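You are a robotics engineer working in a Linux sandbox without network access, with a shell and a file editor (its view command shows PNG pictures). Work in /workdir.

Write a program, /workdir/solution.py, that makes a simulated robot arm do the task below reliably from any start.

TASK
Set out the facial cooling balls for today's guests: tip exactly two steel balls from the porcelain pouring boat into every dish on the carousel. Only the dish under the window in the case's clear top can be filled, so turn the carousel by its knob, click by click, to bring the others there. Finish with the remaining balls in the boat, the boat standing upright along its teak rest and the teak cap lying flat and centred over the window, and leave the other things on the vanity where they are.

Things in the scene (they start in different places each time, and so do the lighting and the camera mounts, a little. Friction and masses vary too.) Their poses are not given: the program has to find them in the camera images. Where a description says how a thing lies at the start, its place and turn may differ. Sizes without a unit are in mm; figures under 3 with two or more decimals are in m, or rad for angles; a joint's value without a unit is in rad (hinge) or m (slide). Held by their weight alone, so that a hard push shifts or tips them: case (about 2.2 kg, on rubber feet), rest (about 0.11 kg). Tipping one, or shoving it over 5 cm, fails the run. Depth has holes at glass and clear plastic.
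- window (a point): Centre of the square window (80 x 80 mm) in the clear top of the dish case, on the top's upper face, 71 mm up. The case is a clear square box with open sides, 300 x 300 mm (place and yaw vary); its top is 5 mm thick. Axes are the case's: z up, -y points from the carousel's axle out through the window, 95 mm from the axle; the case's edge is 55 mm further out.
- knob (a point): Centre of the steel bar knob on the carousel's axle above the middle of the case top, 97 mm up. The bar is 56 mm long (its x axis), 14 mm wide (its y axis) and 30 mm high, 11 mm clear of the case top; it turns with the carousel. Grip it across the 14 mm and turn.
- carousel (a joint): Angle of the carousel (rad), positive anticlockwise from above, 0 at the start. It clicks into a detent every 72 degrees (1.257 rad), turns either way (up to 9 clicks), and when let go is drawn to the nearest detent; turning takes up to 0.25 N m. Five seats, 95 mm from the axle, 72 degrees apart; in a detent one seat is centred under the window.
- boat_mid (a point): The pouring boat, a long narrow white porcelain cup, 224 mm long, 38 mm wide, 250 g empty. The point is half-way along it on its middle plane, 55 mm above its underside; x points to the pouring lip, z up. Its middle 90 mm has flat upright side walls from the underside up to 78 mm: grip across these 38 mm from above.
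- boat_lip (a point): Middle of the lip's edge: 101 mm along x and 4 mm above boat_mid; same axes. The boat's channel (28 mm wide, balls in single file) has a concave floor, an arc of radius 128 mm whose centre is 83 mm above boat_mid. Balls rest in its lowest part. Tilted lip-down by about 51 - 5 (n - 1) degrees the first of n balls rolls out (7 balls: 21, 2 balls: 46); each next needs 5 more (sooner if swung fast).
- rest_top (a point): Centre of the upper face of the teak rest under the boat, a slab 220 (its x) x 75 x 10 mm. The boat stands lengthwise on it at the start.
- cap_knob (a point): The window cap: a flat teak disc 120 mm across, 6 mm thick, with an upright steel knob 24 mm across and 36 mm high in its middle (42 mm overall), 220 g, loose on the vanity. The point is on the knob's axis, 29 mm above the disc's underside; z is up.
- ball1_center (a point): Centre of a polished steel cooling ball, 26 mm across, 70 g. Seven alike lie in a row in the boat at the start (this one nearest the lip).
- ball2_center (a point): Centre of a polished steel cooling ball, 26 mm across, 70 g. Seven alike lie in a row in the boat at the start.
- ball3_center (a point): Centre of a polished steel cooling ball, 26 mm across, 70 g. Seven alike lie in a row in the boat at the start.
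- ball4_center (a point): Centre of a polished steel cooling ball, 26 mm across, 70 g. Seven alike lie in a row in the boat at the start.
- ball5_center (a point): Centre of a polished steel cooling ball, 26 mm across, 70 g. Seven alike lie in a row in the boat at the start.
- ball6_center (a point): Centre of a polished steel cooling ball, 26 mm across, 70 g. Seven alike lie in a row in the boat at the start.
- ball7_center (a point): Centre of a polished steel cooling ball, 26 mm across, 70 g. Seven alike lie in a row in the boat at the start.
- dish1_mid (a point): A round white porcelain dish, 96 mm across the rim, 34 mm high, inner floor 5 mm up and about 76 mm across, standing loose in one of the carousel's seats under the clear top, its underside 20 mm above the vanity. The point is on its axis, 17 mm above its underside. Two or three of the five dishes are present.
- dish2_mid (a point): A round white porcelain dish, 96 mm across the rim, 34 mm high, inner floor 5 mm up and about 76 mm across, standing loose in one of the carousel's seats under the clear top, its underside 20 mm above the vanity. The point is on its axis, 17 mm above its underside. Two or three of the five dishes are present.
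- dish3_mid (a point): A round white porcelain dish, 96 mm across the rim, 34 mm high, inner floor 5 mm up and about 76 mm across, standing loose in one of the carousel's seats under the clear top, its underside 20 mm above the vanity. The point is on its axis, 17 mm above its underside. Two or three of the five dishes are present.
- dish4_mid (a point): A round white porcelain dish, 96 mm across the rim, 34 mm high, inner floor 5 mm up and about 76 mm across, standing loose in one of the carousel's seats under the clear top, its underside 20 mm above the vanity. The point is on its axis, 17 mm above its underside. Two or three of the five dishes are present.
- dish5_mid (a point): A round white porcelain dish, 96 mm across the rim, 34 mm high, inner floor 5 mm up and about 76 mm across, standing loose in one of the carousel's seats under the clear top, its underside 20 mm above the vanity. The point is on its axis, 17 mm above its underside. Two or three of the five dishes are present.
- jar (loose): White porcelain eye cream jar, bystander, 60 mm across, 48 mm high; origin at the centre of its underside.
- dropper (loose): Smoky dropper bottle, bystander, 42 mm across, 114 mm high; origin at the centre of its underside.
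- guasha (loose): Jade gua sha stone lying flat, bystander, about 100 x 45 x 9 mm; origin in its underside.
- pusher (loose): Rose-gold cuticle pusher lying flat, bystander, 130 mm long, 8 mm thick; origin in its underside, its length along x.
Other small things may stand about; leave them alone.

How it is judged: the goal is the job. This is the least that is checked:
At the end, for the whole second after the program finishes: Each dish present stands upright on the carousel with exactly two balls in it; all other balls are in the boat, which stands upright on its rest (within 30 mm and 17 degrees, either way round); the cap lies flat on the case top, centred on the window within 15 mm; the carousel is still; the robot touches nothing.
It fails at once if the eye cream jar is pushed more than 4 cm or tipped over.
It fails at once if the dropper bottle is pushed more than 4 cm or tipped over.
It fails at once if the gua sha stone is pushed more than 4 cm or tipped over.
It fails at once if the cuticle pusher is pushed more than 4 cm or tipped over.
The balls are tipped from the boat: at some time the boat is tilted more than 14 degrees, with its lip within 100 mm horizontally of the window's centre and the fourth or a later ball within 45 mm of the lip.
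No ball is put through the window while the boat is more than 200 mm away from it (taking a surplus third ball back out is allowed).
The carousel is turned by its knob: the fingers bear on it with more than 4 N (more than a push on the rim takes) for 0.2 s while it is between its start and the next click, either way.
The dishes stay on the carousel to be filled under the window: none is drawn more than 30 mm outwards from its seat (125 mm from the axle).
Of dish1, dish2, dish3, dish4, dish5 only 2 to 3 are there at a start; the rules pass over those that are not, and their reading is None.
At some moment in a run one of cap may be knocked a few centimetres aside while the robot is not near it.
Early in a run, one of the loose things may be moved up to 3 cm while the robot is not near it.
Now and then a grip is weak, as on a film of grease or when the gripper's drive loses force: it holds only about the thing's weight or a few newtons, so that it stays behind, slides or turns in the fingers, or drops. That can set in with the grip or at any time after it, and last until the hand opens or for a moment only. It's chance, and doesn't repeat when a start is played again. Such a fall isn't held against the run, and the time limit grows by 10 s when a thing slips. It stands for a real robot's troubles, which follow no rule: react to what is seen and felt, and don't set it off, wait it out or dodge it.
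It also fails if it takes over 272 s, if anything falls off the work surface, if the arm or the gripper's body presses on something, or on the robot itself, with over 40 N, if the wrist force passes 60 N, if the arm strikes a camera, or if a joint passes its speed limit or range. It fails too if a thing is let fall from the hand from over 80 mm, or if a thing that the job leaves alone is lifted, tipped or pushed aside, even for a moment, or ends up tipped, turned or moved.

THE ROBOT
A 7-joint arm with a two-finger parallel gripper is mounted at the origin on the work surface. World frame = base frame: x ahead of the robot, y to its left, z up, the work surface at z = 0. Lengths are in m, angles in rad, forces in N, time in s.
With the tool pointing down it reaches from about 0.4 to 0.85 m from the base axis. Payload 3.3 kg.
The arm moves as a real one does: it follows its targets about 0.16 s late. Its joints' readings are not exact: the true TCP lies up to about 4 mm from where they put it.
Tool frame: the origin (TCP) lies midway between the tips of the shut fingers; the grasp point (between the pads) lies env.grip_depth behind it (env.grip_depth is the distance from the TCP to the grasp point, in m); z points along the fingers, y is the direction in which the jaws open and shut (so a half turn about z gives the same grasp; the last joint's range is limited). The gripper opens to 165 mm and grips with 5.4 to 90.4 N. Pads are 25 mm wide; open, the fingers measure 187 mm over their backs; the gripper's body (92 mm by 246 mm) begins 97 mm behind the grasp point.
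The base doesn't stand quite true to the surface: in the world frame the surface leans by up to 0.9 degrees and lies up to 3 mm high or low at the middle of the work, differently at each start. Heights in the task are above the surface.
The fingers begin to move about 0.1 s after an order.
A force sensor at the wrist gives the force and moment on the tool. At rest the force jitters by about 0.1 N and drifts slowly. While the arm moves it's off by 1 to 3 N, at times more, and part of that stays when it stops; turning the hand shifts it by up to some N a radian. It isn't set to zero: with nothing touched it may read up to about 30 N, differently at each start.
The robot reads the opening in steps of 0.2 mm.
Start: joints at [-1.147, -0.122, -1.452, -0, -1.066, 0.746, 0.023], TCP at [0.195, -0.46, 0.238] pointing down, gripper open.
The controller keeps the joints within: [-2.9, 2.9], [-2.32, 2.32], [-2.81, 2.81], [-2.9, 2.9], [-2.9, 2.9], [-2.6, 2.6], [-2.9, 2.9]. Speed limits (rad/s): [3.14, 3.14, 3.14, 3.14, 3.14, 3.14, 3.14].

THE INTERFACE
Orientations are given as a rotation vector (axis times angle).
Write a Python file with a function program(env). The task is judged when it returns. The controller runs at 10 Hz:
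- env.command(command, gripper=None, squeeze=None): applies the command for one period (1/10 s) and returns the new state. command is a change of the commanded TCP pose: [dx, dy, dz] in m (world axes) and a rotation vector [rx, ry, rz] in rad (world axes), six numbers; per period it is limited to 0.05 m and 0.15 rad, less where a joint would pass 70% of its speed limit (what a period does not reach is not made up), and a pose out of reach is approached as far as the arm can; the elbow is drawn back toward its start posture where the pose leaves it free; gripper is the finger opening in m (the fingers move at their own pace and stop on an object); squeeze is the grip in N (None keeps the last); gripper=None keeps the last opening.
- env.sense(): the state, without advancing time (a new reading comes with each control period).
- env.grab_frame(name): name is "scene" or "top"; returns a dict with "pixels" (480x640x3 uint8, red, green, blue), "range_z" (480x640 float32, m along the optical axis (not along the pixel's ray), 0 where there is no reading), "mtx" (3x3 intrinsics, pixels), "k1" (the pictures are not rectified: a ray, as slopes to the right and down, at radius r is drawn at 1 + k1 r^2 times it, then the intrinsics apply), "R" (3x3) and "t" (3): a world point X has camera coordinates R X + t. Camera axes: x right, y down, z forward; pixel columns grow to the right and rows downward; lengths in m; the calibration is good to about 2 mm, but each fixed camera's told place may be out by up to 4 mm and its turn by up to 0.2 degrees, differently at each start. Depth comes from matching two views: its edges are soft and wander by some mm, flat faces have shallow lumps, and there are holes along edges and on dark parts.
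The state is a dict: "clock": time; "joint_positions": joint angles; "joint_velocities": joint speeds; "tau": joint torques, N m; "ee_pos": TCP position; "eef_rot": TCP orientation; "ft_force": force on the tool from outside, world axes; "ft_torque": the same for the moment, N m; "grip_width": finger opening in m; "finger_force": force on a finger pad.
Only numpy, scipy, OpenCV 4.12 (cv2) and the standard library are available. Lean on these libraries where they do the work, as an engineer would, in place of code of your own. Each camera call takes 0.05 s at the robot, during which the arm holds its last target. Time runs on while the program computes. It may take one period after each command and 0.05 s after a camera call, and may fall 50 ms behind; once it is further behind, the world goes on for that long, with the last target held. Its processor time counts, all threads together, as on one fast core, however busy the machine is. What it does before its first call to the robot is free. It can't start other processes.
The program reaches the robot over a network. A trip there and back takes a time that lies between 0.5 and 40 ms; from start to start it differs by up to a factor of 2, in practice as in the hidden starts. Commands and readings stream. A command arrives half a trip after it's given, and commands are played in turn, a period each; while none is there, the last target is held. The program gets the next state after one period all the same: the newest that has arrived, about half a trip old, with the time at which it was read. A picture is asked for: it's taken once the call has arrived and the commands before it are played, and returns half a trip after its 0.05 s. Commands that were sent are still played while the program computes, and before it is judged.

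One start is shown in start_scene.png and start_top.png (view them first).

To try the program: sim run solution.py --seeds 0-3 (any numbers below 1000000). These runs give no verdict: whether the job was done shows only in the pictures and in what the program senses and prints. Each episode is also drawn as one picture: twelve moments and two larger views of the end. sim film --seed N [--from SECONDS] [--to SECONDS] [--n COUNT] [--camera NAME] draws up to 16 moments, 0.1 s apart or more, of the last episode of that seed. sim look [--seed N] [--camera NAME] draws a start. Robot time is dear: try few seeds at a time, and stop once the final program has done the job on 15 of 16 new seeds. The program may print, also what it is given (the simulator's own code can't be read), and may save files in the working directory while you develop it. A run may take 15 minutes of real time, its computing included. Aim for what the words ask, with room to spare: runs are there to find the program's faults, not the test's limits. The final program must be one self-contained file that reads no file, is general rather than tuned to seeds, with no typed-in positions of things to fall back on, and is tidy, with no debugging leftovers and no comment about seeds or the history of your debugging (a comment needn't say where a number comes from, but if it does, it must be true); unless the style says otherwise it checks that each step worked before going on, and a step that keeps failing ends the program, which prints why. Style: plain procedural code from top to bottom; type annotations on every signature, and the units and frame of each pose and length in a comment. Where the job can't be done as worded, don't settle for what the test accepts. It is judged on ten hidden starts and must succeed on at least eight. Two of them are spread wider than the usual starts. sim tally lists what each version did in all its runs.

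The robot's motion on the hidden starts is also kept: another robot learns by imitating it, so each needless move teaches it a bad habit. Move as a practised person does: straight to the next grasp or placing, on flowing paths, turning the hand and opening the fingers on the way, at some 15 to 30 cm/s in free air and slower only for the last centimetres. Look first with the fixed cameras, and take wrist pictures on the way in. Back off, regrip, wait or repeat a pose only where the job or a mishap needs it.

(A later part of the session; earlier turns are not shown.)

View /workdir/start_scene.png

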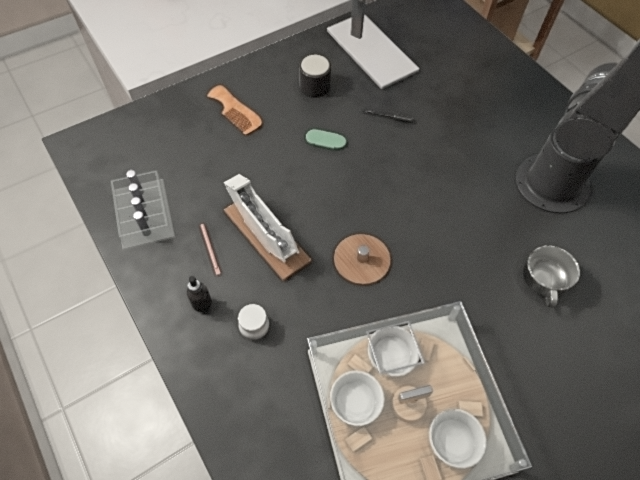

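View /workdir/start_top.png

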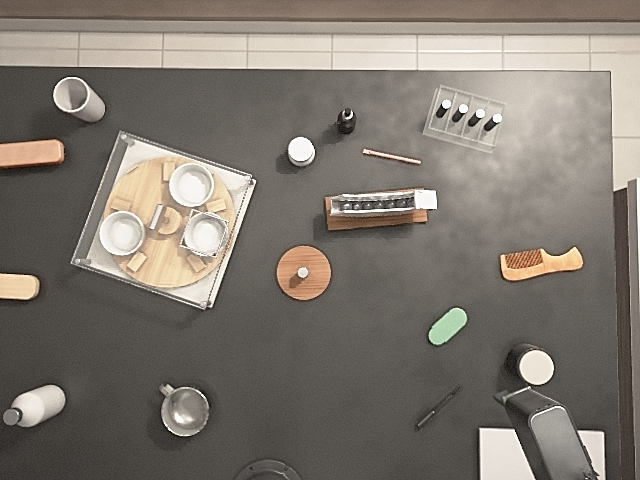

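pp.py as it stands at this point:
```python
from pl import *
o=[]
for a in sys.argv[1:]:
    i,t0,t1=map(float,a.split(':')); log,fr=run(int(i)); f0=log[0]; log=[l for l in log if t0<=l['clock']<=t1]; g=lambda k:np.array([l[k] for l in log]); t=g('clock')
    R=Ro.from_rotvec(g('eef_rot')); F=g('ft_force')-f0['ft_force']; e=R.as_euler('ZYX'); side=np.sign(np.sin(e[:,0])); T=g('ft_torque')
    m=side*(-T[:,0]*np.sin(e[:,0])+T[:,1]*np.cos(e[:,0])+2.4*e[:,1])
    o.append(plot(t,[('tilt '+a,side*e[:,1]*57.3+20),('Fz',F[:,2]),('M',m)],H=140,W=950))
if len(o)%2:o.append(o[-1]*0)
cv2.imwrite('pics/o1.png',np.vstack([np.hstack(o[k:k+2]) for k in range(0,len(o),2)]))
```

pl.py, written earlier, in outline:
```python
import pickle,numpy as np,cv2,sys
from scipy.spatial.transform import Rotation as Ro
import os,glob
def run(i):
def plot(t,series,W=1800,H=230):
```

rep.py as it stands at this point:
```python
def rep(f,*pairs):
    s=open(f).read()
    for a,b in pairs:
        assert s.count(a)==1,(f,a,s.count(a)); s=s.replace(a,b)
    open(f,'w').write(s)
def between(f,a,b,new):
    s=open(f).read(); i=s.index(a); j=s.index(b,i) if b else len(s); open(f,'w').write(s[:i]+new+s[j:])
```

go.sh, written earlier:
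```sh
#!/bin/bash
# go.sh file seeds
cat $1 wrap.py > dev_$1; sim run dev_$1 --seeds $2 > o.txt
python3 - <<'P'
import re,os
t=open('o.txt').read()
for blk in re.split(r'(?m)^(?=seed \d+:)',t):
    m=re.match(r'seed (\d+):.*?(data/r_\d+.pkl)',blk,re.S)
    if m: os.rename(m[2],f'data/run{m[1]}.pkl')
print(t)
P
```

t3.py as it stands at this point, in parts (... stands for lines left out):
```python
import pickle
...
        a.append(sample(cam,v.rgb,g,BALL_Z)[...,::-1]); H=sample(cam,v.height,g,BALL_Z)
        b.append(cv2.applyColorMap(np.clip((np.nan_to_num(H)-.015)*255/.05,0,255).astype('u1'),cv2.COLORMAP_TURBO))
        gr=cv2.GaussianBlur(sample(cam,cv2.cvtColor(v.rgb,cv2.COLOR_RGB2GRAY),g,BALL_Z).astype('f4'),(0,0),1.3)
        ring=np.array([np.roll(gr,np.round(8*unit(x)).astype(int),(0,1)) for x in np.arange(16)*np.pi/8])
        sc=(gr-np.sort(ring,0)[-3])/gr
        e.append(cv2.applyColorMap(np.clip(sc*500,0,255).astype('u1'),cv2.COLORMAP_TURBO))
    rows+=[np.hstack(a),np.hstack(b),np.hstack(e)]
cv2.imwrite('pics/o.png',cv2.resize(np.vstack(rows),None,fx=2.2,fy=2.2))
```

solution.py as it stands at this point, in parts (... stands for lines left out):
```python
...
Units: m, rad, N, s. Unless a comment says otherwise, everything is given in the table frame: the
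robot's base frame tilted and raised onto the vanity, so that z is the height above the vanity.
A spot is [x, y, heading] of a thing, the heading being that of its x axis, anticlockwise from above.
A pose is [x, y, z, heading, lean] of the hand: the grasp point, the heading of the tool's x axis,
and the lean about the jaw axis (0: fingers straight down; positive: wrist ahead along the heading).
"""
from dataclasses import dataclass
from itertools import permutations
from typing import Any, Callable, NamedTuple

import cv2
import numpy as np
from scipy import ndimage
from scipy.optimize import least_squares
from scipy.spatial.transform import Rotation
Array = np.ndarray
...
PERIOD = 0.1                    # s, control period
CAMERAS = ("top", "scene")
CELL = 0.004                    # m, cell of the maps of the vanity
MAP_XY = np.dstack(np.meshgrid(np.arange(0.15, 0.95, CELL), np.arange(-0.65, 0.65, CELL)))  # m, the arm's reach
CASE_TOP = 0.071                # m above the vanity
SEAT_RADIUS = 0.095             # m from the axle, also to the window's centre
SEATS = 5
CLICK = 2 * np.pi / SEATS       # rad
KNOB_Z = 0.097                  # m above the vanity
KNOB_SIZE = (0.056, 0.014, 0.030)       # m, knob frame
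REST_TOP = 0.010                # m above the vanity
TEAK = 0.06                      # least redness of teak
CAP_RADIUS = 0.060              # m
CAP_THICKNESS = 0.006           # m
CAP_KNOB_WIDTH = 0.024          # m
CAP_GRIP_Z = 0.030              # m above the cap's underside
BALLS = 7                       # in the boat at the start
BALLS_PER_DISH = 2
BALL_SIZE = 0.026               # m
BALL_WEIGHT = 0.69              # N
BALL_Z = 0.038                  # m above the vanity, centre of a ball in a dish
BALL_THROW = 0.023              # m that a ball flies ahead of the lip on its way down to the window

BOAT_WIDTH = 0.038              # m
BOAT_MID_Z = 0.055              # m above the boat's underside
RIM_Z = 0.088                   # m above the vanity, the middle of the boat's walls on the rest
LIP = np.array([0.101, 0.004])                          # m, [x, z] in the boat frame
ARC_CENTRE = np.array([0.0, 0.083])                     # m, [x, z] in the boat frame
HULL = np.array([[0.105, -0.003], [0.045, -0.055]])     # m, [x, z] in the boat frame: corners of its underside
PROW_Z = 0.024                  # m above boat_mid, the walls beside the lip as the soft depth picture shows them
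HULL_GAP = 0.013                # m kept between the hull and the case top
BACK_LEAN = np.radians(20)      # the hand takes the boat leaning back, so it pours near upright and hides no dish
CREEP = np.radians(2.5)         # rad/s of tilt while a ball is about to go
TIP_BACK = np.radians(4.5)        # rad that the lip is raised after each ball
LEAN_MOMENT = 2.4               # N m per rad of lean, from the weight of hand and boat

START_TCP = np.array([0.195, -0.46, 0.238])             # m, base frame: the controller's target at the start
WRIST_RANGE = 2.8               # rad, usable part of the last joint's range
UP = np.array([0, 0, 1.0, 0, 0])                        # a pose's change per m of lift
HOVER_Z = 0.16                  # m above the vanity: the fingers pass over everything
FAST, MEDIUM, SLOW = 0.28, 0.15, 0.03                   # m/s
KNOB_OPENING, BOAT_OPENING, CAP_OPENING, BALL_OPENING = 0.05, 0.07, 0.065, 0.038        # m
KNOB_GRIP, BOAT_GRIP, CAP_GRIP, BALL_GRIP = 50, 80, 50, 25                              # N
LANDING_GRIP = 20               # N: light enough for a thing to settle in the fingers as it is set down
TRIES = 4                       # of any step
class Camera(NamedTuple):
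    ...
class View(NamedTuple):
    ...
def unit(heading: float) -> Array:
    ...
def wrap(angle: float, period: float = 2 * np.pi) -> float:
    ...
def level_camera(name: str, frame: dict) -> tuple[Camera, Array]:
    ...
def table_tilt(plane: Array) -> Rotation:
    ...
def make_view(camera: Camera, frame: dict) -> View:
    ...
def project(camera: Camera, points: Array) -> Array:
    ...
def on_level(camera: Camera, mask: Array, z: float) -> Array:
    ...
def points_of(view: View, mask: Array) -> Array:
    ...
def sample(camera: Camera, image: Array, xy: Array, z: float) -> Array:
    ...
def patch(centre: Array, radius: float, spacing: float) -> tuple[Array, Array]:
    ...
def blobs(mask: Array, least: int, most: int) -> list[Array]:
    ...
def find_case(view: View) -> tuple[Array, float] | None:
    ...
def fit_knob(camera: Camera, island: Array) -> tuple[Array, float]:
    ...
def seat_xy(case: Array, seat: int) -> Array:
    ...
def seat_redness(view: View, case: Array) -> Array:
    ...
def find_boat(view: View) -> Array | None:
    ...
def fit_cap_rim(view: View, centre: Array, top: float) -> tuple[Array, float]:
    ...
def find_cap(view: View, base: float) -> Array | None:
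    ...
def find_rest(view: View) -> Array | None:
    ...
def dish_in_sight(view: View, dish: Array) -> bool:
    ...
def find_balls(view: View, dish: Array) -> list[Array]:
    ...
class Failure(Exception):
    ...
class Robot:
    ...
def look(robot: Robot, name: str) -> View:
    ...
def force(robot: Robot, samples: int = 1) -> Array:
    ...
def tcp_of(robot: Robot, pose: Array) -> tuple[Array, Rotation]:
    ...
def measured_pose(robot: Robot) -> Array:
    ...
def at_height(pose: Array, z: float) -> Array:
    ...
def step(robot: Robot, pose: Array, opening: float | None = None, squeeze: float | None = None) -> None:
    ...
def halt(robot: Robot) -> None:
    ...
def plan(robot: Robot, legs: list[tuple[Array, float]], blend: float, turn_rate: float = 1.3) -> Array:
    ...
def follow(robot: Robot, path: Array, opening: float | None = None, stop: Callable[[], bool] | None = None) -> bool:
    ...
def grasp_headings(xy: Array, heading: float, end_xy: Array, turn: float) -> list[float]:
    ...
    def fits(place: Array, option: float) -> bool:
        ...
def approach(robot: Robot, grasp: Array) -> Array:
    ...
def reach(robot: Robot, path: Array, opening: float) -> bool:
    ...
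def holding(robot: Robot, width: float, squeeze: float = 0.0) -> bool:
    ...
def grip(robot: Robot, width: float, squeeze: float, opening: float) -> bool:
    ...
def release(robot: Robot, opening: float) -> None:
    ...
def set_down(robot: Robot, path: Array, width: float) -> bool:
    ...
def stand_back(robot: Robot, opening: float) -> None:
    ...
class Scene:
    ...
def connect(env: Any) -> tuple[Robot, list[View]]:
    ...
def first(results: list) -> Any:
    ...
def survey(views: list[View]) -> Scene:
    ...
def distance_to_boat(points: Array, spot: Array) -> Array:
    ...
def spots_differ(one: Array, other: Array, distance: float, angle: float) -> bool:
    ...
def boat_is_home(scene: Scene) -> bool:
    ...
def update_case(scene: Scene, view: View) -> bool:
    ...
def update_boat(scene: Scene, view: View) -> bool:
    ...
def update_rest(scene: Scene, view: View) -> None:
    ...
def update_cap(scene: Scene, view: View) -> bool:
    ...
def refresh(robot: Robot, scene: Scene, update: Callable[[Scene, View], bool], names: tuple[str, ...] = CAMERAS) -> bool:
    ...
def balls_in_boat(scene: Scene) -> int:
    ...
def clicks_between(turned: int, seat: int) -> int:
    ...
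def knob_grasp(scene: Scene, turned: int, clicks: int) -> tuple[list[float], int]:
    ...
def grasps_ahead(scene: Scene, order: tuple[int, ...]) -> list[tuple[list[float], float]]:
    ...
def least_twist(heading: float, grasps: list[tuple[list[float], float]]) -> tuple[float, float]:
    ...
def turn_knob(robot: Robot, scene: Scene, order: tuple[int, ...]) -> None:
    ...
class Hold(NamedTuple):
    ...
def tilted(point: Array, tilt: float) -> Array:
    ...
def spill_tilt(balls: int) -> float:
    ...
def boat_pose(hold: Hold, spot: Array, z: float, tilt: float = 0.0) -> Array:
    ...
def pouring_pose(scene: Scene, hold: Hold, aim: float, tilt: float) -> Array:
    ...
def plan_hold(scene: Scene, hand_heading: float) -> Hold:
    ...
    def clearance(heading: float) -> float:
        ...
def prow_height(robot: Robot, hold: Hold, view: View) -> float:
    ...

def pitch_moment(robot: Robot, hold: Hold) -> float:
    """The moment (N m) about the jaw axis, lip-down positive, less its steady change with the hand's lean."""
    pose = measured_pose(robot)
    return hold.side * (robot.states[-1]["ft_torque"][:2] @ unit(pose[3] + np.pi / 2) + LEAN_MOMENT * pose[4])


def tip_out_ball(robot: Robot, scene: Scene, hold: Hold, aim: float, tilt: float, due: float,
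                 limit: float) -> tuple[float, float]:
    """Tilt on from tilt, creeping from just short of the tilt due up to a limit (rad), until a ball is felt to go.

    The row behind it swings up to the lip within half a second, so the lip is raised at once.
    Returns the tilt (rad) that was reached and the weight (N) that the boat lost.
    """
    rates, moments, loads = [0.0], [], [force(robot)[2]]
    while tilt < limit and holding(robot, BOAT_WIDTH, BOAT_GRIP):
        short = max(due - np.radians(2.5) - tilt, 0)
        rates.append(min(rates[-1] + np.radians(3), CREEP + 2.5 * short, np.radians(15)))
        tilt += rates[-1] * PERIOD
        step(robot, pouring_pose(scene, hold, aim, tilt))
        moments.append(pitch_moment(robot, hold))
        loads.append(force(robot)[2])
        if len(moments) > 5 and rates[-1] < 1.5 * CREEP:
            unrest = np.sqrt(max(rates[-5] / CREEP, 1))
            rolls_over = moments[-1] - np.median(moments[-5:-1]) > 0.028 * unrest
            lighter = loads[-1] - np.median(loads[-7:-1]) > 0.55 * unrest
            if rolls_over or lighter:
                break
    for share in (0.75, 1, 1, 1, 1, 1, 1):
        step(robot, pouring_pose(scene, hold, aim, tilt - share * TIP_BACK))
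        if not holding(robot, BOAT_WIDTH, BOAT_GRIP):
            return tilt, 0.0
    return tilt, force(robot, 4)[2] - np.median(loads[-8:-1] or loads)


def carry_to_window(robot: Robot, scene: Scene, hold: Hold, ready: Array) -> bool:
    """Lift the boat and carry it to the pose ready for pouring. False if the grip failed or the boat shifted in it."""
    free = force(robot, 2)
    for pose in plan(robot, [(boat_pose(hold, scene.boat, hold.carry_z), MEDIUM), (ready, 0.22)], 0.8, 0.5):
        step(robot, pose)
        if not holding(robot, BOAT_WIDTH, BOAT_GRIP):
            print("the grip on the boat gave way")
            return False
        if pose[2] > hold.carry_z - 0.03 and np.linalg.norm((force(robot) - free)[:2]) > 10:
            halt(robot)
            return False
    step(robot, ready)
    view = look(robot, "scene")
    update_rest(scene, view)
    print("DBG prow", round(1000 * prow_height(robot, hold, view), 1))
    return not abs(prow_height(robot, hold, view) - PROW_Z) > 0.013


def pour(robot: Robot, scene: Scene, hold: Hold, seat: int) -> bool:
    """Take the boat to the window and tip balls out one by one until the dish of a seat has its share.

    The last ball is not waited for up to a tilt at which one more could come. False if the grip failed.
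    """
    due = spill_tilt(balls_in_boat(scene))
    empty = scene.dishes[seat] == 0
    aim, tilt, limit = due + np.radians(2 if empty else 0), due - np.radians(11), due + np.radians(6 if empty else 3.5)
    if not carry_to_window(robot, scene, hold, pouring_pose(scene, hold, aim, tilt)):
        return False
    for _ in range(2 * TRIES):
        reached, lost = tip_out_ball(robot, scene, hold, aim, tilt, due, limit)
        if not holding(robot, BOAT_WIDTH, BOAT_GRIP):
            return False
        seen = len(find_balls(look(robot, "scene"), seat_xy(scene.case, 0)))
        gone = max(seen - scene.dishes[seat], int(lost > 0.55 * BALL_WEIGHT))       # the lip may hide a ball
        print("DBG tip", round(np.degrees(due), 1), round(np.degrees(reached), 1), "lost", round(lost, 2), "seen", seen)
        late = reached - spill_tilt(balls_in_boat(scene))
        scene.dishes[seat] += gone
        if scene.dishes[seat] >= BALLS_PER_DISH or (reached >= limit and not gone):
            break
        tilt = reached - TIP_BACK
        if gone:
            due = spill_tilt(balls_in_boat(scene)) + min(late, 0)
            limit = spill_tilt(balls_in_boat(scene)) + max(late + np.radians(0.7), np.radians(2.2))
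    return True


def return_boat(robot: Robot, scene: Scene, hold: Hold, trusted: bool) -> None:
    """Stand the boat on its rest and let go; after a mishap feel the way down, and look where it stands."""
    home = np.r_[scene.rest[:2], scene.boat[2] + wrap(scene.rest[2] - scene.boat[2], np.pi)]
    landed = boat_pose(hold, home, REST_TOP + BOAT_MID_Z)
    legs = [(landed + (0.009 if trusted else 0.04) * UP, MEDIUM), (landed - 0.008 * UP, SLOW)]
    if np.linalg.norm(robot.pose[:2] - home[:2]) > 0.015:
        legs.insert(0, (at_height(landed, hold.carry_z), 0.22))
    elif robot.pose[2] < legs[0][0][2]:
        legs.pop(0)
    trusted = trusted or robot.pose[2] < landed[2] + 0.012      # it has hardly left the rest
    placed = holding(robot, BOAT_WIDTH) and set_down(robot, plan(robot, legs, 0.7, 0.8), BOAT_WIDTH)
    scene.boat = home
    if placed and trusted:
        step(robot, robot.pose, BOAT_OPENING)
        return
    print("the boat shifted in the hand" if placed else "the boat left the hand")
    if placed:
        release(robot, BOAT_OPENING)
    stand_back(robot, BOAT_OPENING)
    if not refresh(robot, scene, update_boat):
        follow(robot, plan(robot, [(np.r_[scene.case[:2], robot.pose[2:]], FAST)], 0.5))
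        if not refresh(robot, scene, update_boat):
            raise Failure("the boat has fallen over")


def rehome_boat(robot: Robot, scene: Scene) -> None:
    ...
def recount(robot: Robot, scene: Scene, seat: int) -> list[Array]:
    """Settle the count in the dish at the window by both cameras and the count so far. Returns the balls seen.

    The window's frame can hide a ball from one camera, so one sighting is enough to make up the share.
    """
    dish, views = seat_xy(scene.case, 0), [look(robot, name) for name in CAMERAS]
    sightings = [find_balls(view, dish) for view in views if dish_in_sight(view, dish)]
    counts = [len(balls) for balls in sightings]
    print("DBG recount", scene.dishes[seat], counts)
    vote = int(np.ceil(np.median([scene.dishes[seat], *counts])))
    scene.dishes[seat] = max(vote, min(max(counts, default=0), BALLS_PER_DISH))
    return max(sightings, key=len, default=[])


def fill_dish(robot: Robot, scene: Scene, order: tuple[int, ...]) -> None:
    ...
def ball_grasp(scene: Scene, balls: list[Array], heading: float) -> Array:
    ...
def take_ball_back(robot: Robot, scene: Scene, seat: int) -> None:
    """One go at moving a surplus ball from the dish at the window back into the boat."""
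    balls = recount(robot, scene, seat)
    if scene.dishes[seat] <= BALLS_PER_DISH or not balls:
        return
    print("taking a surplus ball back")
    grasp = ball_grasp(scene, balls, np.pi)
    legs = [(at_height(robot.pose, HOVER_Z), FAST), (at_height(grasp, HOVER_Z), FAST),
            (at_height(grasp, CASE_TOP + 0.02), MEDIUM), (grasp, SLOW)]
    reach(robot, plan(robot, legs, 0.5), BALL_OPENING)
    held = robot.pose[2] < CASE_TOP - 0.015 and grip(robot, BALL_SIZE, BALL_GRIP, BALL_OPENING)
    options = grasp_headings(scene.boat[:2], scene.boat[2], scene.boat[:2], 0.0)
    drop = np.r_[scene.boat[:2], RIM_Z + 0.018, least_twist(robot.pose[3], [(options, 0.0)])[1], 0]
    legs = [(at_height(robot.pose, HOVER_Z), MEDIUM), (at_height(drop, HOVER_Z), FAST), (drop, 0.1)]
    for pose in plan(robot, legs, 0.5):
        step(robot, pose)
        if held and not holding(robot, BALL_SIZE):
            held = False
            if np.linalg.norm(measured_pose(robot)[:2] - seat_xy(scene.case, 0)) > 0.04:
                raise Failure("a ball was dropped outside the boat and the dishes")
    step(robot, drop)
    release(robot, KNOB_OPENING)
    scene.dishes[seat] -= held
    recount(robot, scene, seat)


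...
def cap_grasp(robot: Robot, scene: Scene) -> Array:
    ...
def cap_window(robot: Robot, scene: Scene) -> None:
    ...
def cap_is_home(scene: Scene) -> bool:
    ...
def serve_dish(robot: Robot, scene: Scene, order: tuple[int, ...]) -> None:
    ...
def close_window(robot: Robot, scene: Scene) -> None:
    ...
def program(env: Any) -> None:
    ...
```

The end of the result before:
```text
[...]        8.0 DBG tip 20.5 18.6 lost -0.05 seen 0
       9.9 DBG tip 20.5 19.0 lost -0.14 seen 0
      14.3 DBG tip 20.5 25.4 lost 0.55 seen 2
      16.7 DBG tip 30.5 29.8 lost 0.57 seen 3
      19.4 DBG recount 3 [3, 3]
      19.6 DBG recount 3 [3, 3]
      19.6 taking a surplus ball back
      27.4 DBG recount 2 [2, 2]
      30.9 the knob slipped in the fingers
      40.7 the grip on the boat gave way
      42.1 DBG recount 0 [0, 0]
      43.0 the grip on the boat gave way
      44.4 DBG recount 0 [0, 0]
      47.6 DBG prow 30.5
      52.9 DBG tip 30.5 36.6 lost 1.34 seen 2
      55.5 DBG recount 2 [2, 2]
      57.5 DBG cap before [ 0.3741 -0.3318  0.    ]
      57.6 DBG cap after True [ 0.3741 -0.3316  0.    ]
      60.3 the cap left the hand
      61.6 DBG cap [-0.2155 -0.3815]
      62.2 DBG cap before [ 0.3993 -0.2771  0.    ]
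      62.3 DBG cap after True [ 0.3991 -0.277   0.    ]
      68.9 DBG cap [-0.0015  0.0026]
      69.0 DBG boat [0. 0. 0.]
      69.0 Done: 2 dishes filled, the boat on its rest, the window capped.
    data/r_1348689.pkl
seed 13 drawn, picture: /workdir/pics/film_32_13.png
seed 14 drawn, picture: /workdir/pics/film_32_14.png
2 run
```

```bash
cd /workdir; python3 pp.py 14:6:11 14:10:17 14:47.6:53 13:8.8:15; python3 - <<'E'
from pl import *
for i,a,b in((13,3.5,4.6),(14,40.2,41.2),(14,42.4,43.5),(14,44.8,45.8)):
    log,fr=run(i)
    print(*['%.1f:%.1f/%.1f/%.1f'%(l['clock'],l['finger_force'],l['grip_width']*1000,l['ft_force'][2]-log[0]['ft_force'][2]) for l in log if a<l['clock']<b])
E
sim film --seed 14 --from 50 --to 52.6 --n 16 --camera scene
```

View /workdir/pics/o1.png

View /workdir/pics/part_5_14.png

```text
3.6:0.0/70.1/0.4 3.7:0.0/57.5/0.4 3.8:79.8/37.7/3.0 3.9:79.8/37.7/2.9 4.0:13.1/37.9/1.9 4.1:20.0/37.9/-1.1 4.2:20.0/37.9/-7.9 4.3:20.0/37.9/-7.4 4.4:20.0/37.9/-6.9 4.5:20.0/37.9/-7.0 4.6:20.0/37.9/-6.9
40.3:0.0/70.1/0.1 40.4:0.0/57.5/0.0 40.5:80.0/37.7/1.7 40.6:80.0/37.7/0.9 40.7:19.5/37.9/1.0 40.8:20.0/37.9/-1.0 40.9:20.0/37.9/-5.9 41.0:20.0/37.9/-5.9 41.1:20.0/37.9/-5.8 41.2:20.0/37.9/-6.1
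42.4:0.0/69.9/-0.1 42.6:0.0/70.1/0.0 42.7:0.0/57.5/-0.1 42.8:80.0/37.7/-0.6 42.9:80.0/37.7/-0.6 43.0:19.0/37.9/-2.0 43.1:20.0/37.9/-6.5 43.2:20.0/37.9/-6.1 43.3:20.0/37.9/-6.5 43.4:20.0/37.9/-6.3 43.5:20.0/37.9/-5.7
44.9:0.0/70.1/-0.1 45.0:0.0/57.5/-0.1 45.1:80.0/37.7/-0.1 45.2:80.0/37.7/-0.4 45.3:80.0/37.7/-4.1 45.4:80.0/37.7/-6.3 45.5:80.0/37.7/-6.9 45.6:80.0/37.7/-6.4 45.7:80.0/37.7/-6.7 45.8:80.0/37.7/-5.7
picture: /workdir/pics/part_5_14.png
```

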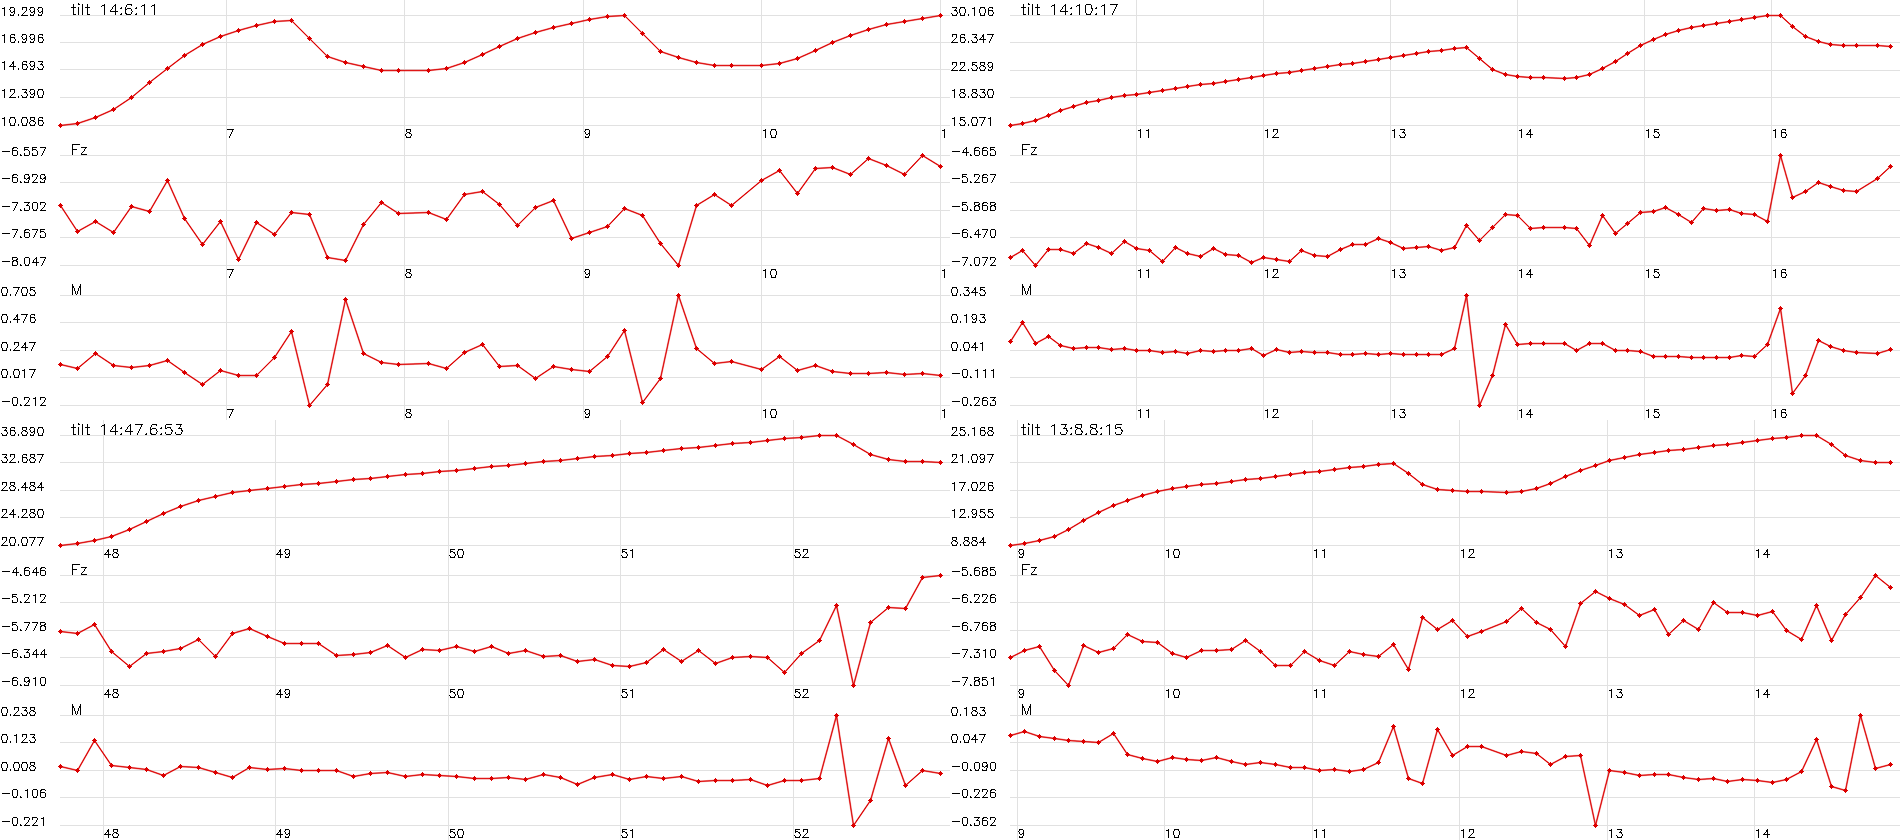

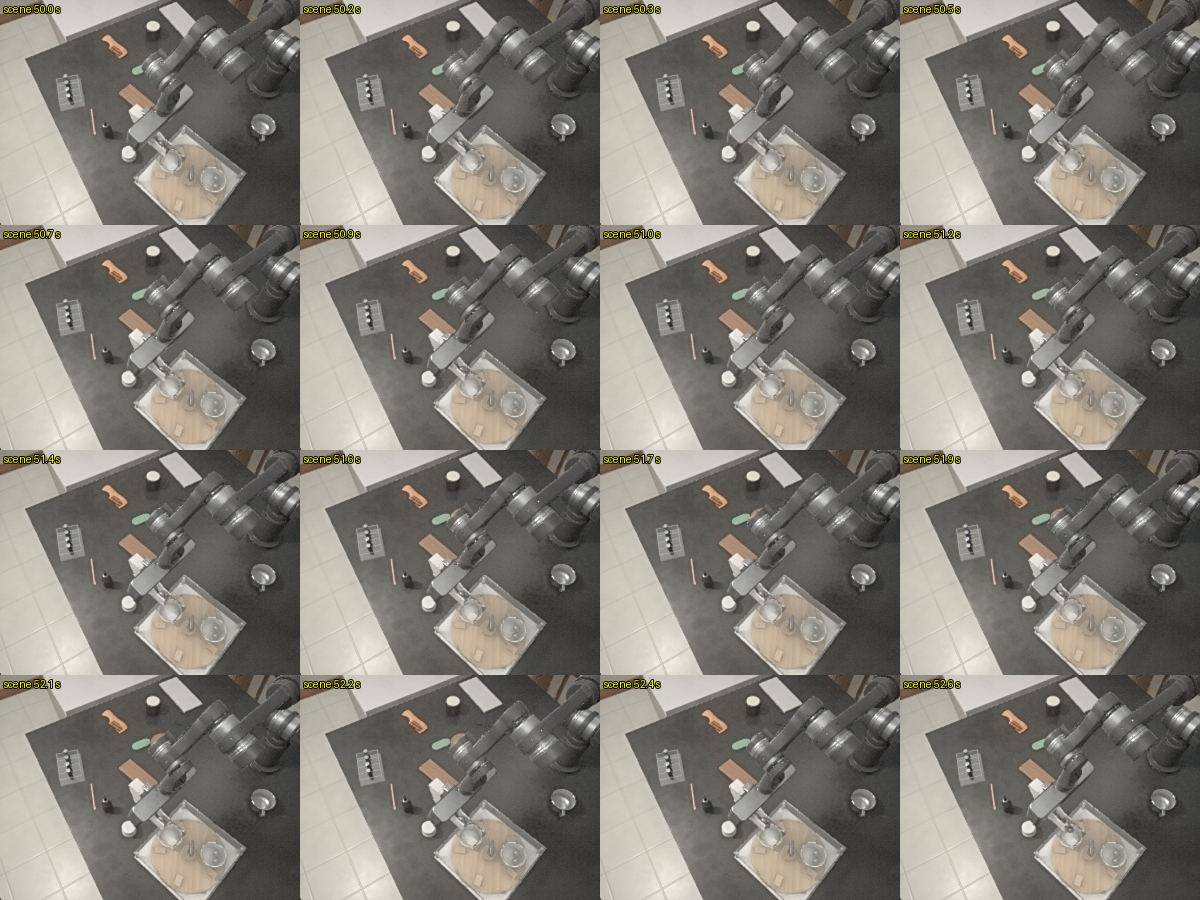

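```bash
cd /workdir; python3 - <<'E'
from pl import *
for i in (0,1,2,3,4,5,6,7,9,13,14):
    log,fr=run(i); out=[];cur=[]
    for l in log:
        if l['g']==0 or (cur and l['g'] is None): cur.append(l)
        elif cur:
            f=[round(x['finger_force']) for x in cur]; seq=[v for k,v in enumerate(f) if v>0 and(k==0 or abs(v-f[k-1])>2)]; out.append('w%.0f%s'%(cur[min(4,len(cur)-1)]['grip_width']*1000,seq)); cur=[]
    print(i,*out)
log,fr=run(14); ims=[]
for t,n,f in fr:
    if n=='scene' and (5<t<28 or 47<t<56):
        im=cv2.resize(f['pixels'][230:400,300:440,::-1],None,fx=2.6,fy=2.6,interpolation=cv2.INTER_CUBIC); cv2.putText(im,'%.1f'%t,(0,20),0,.7,(0,0,255)); ims.append(im)
ims+=[ims[0]*0]*(-len(ims)%5)
cv2.imwrite('pics/o.png',np.vstack([np.hstack(ims[k:k+5]) for k in range(0,len(ims),5)]))
E
sim film --seed 14 --from 9.0 --to 10.5 --n 16 --camera scene; python3 - <<'E'
import cv2,numpy as np
im=cv2.imread('/workdir/pics/part_6_14.png'); h,w=im.shape[0]//4,im.shape[1]//4
cv2.imwrite('/workdir/pics/o1.png',np.vstack([np.hstack([cv2.resize(im[r*h+120:r*h+185,c*w+140:c*w+205],None,fx=5,fy=5,interpolation=cv2.INTER_CUBIC) for c in range(4)]) for r in range(4)]))
E
```

View /workdir/pics/o.png

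View /workdir/pics/o1.png

```text
0 w14[9, 50] w38[80, 60, 10, 80, 25] w14[50] w38[80, 25] w23[50, 25]
1 w14[51] w38[17, 80, 25] w14[50] w38[17, 80, 25] w23[50, 25]
2 w14[50] w38[15, 80, 25] w14[51] w38[15, 80, 25] w1[]
3 w38[80, 25] w14[5, 50] w38[3, 79, 25] w14[50] w38[79, 25] w23[50, 25]
4 w38[15, 70] w14[41]
5 w14[4, 50] w38[79, 20] w14[50] w38[80, 60, 6, 20] w38[80, 20] w23[50, 10] w23[50, 20]
6 w38[15, 80, 20] w14[50] w38[19, 80, 20] w14[50] w38[20, 80, 20] w38[16, 80, 20] w23[50, 20]
7 w38[18, 80, 20] w14[51] w38[17, 80, 20] w14[51] w38[17, 80, 20] w23[50, 20]
9 w14[50] w38[80, 20] w38[80, 20] w14[5, 50] w38[80, 20] w14[5, 50] w38[80, 20] w23[4, 50, 20]
13 w38[80, 13, 20] w38[80, 20] w14[51] w14[51] w38[80, 20] w14[52] w38[80, 20] w23[50] w23[50, 20]
14 w38[80, 20] w25[3, 25, 4, 25] w14[52] w14[51] w38[80, 19] w38[80, 19] w38[80, 20] w23[50] w23[50, 20]
picture: /workdir/pics/part_6_14.png
```

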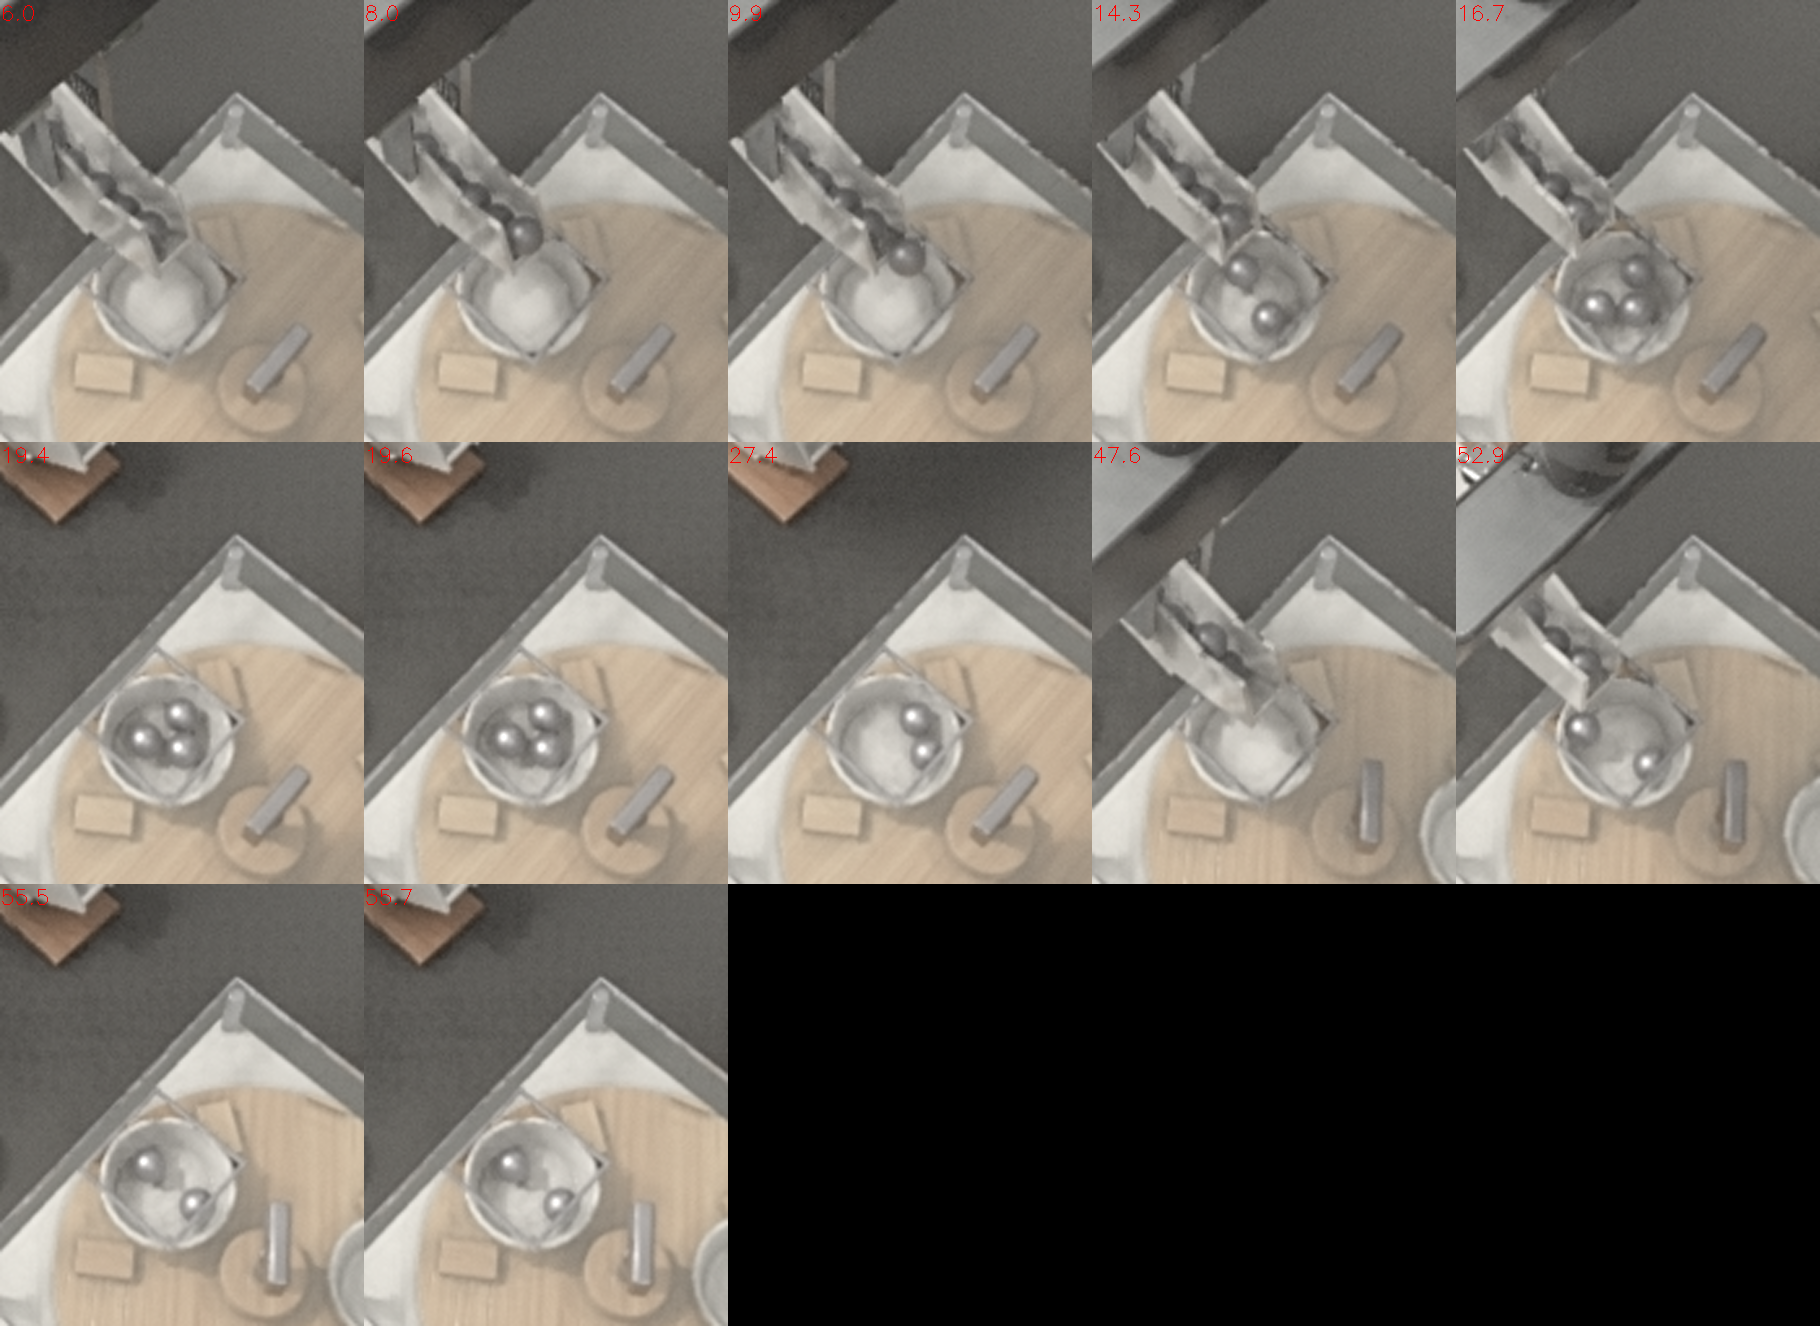

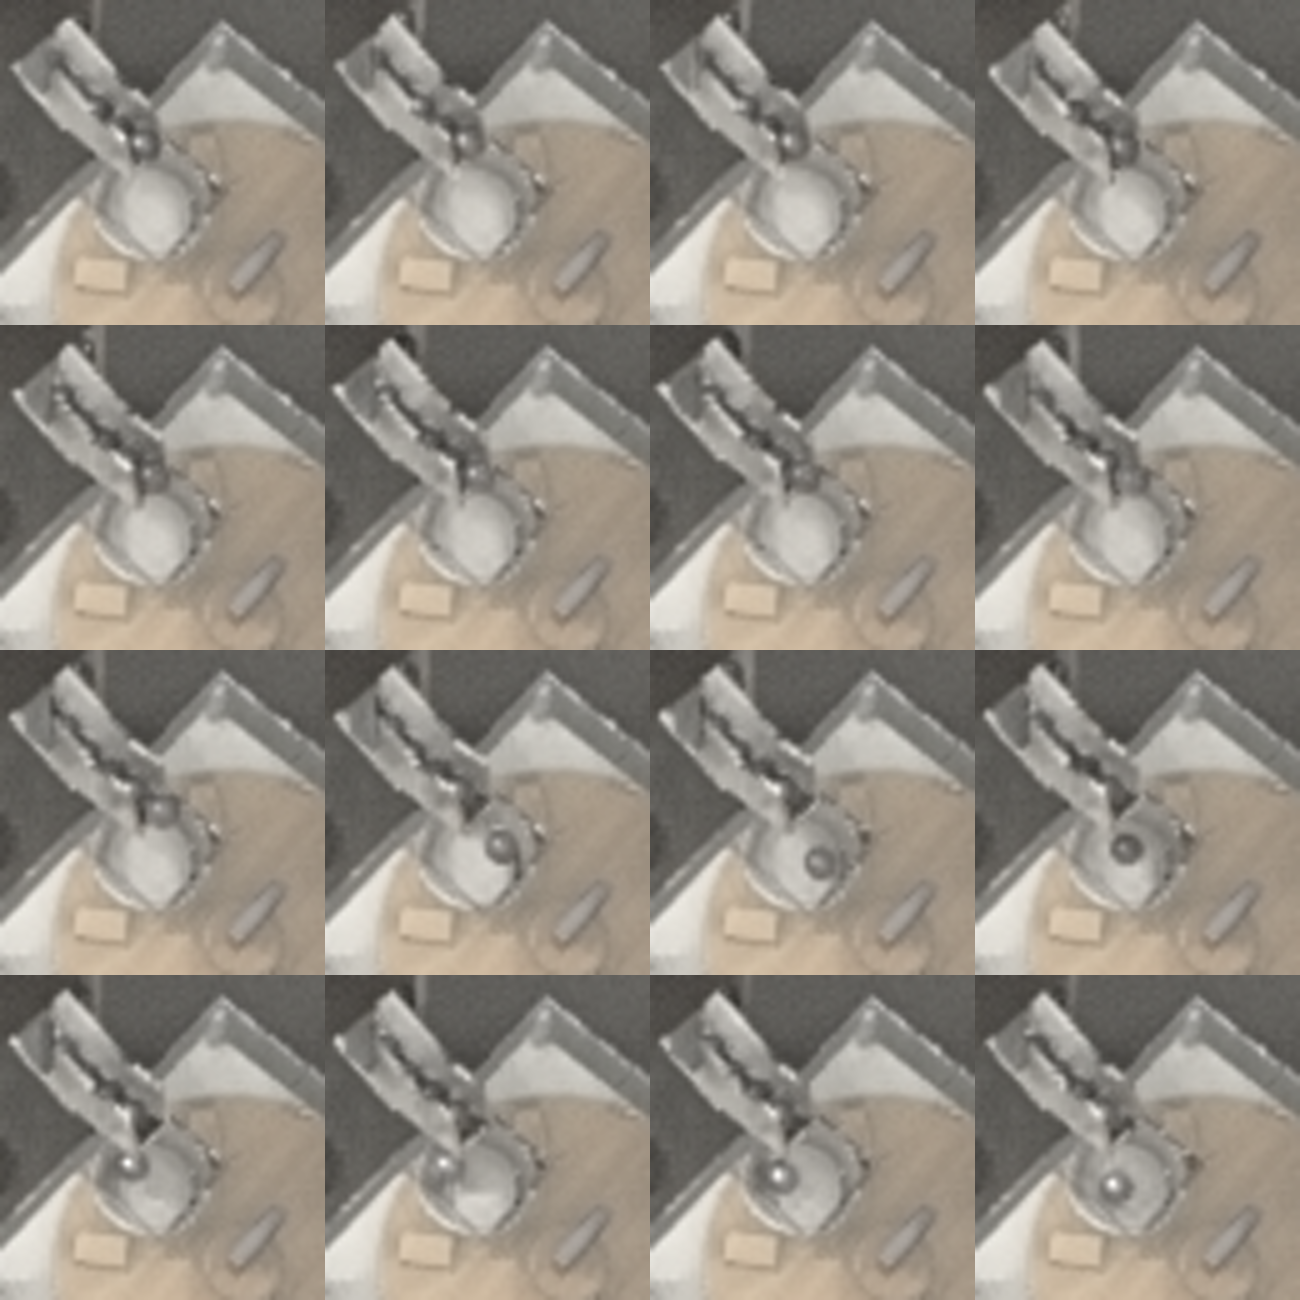

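```bash
cd /workdir; python3 - <<'E'
from rep import *
between('d_task.py','def tip_out_ball','def carry_to_window','''def tilt_until_ball_goes(robot: Robot, hold: Hold, pose_at: Callable[[float], Array],
                         tilt: float, due: float, limit: float) -> float:
    """Tilt on from tilt, creeping from just short of the tilt due up to a limit (rad), until a ball is felt to go.

    A ball rolling over the lip's edge tugs the lip down a moment before its weight is gone. Returns the tilt reached.
    """
    rates, moments, loads = [0.0], [], []
    while tilt < limit and holding(robot, BOAT_WIDTH, BOAT_GRIP):
        short = max(due - np.radians(2.5) - tilt, 0)
        rates.append(min(rates[-1] + np.radians(3), CREEP + 2.5 * short, np.radians(15)))
        tilt += rates[-1] * PERIOD
        step(robot, pose_at(tilt))
        moments.append(pitch_moment(robot, hold))
        loads.append(force(robot)[2])
        if len(moments) > 5 and rates[-1] < 1.5 * CREEP:
            unrest = np.sqrt(max(rates[-5] / CREEP, 1))
            tugged = moments[-1] - np.median(moments[-5:-1]) > 0.028 * unrest
            lighter = loads[-1] - np.median(loads[-7:-1]) > 0.8 * BALL_WEIGHT * unrest
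            if tugged or lighter:
                break
    return tilt


def count_fallen(robot: Robot, scene: Scene, seat: int, pause: Array) -> int:
    """Go to a pose while a ball falls, and count how many more the dish of a seat has, by sight and by weight."""
    load = np.median([state["ft_force"][2] for state in robot.states[-8:-1]])
    for periods in (6, 4):          # a ball may linger on the edge
        if not follow(robot, np.array([pause] * periods), stop=lambda: not holding(robot, BOAT_WIDTH, BOAT_GRIP)):
            break
        seen = len(find_balls(look(robot, "scene"), seat_xy(scene.case, 0))) - scene.dishes[seat]
        felt = force(robot, 3)[2] - load > 0.6 * BALL_WEIGHT        # the lip or the window's frame may hide a ball
        print("DBG   lost", round(force(robot, 3)[2] - load, 2), "seen", seen)
        if seen > 0 or felt:
            return max(seen, 1)
    return 0


''')
between('d_task.py','def pour(','def return_boat','''def pour(robot: Robot, scene: Scene, hold: Hold, seat: int) -> bool:
    """Take the boat to the window and tip balls out until the dish of a seat has its share. False if the grip failed.

    The last ball is not waited for up to a tilt at which one more could come.
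    """
    due = spill_tilt(balls_in_boat(scene))
    empty = scene.dishes[seat] == 0
    pose_at = partial(pouring_pose, scene, hold, due + np.radians(2 if empty else 0))
    tilt, limit = due - np.radians(11), due + np.radians(6 if empty else 3.5)
    if not carry_to_window(robot, scene, hold, pose_at(tilt)):
        return False
    for _ in range(2 * TRIES):
        tilt = reached = tilt_until_ball_goes(robot, hold, pose_at, tilt, due, limit)
        late = reached - spill_tilt(balls_in_boat(scene))
        if scene.dishes[seat] == BALLS_PER_DISH - 1 or late > np.radians(2.5):
            tilt -= TIP_BACK        # at once: the row behind the last ball swings up to the lip within half a second
        gone = count_fallen(robot, scene, seat, pose_at(tilt))
        print("DBG tip", round(np.degrees(due), 1), round(np.degrees(reached), 1), gone)
        scene.dishes[seat] += gone
        if not holding(robot, BOAT_WIDTH, BOAT_GRIP):
            print("the grip on the boat gave way")
            return False
        if scene.dishes[seat] >= BALLS_PER_DISH or (reached >= limit and not gone):
            break
        if gone:
            due = spill_tilt(balls_in_boat(scene)) + min(late, 0)
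            limit = spill_tilt(balls_in_boat(scene)) + max(late + np.radians(0.7), np.radians(2.2))
    return True


''')
rep('a_head.py',("from itertools","from functools import partial\nfrom itertools"),("after each ball","after a dish's last ball"),
("RIM_Z = 0.088                   # m above the vanity, the middle of the boat's walls on the rest\n","RIM = np.array([[0.045, 0.023], [0.072, 0.040]])        # m, [x, z] in the boat frame: where its walls rise to the prow\n"))
rep('d_task.py',('''            print("the grip on the boat gave way")
            return False
        if pose[2]''','''            print("the grip on the boat gave way")
            if pose[2] < REST_TOP + BOAT_MID_Z + 0.02:
                halt(robot)
            return False
        if pose[2]'''),
('''    drop = np.r_[scene.boat[:2], RIM_Z + 0.018, least_twist(robot.pose[3], [(options, 0.0)])[1], 0]
''','''    row_end = balls_in_boat(scene) * BALL_SIZE / 2 + 0.01       # m along the boat; further in, it would lie on the others
    rim = REST_TOP + BOAT_MID_Z + np.interp(row_end + 0.0125, *RIM.T)
    drop = np.r_[scene.boat[:2] + row_end * unit(scene.boat[2]), rim + 0.018,
                 least_twist(robot.pose[3], [(options, 0.0)])[1], 0]
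'''),
('''    scene.dishes[seat] = max(vote, min(max(counts, default=0), BALLS_PER_DISH))
''','''    vote = max(vote, min(max(counts, default=0), BALLS_PER_DISH))
    if vote != scene.dishes[seat]:
        print(f"the dish is seen to hold {vote} balls, not {scene.dishes[seat]}")
    scene.dishes[seat] = vote
'''))
E
cat a_head.py b_see.py c_move.py d_task.py > solution.py
cat solution.py - > i2.py <<'E'

# inject: boat dropped early in the first carry; surplus in the first dish; boat dropped on the last way back
_pour=pour; _n=[0]
def pour(robot,scene,hold,seat):
    global BALLS_PER_DISH
    _n[0]+=1
    if _n[0]==2: BALLS_PER_DISH=3
    r=_pour(robot,scene,hold,seat); BALLS_PER_DISH=2; return r
_step=step; _k=[0,0]
def step(robot,pose,opening=None,squeeze=None):
    w=robot.states[-1]['grip_width']
    if abs(w-.038)<.001 and robot.states[-1]['finger_force']>60 and _k[0]<99:
        _k[0]+=1
        if _k[0]==7: opening=.046; _k[0]=99
    _step(robot,pose,opening,squeeze)
E
./go.sh i2.py 10-11
```

```text
seed 10: ran (73.1 s, 0.12 s of it while the program computed)
  peaks (forces smoothed over 0.04 s; joint_speed as a share of its limit): {'wrist_N': 15.86, 'joint_speed': 0.6}
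  printed:
       0.2 DBG [0.5991 0.1827 1.2806] (4, 3, 2) [ 0.5386 -0.1824  1.336 ] [ 0.4278 -0.077   0.    ]
      10.1 the grip on the boat gave way
      10.1 the boat left the hand
      11.5 DBG recount 0 [0, 0]
      15.7 DBG prow 20.3
      18.4 DBG   lost 0.43 seen 1
      18.4 DBG tip 20.5 20.4 1
      20.9 DBG   lost 1.59 seen 2
      20.9 DBG tip 25.4 26.0 2
      23.2 DBG recount 3 [3, 3]
      23.4 DBG recount 3 [3, 3]
      23.4 taking a surplus ball back
      31.8 DBG recount 2 [2, 2]
      41.7 DBG prow 24.3
      43.7 DBG   lost 0.78 seen 1
      43.7 DBG tip 30.5 28.9 1
      46.3 DBG   lost 0.9 seen 1
      46.3 DBG tip 33.9 34.8 1
      48.8 DBG recount 2 [2, 2]
      59.4 DBG prow 20.9
      61.5 DBG   lost 0.92 seen 2
      61.5 DBG tip 40.5 39.1 2
      64.0 DBG recount 2 [2, 2]
      65.9 DBG cap before [ 0.4607 -0.0131  0.    ]
      66.0 DBG cap after True [ 0.4608 -0.013   0.    ]
      71.6 DBG cap [ 0.0009 -0.0012]
      71.7 DBG boat [0. 0. 0.]
      71.7 Done: 3 dishes filled, the boat on its rest, the window capped.
    data/r_1430488.pkl
seed 11: ran (60.56 s, 0.2 s of it while the program computed)
  peaks (forces smoothed over 0.04 s; joint_speed as a share of its limit): {'wrist_N': 26.81, 'joint_speed': 0.49}
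  printed:
       0.2 DBG [0.5444 0.1986 1.194 ] (4, 1, 2) [ 0.6245 -0.2459  1.5643] [ 0.4951 -0.129   0.    ]
      10.5 the grip on the boat gave way
      10.5 the boat left the hand
      11.9 DBG recount 0 [0, 0]
      16.6 DBG prow 22.3
      19.3 DBG   lost 0.88 seen 1
      19.3 DBG tip 20.5 20.4 1
      21.7 DBG   lost 1.26 seen 1
      21.7 DBG tip 25.4 25.8 1
      24.8 DBG   lost 0.21 seen 1
      24.8 DBG tip 30.5 32.8 1
      27.6 DBG recount 3 [3, 3]
      27.9 DBG recount 3 [3, 3]
      27.9 taking a surplus ball back
      31.7 the fingers landed on something
      35.0 DBG recount 3 [3, 2]
      35.2 DBG recount 3 [3, 2]
      35.2 taking a surplus ball back
      38.9 the fingers landed on something
      41.9 DBG recount 3 [3, 2]
      42.1 DBG recount 3 [3, 2]
      42.1 taking a surplus ball back
      44.6 the fingers landed on something
      47.6 DBG recount 3 [3, 2]
      47.8 DBG recount 3 [3, 2]
      47.8 taking a surplus ball back
      50.2 the fingers landed on something
      53.3 DBG recount 3 [3, 2]
      53.5 DBG recount 3 [3, 2]
      53.5 taking a surplus ball back
      56.0 the fingers landed on something
      59.0 DBG recount 3 [3, 2]
      59.0 Stopped: after 8 goes a dish holds 3 balls.
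    data/r_988539.pkl
seed 10 drawn, picture: /workdir/pics/film_34_10.png
seed 11 drawn, picture: /workdir/pics/film_34_11.png
2 run
```

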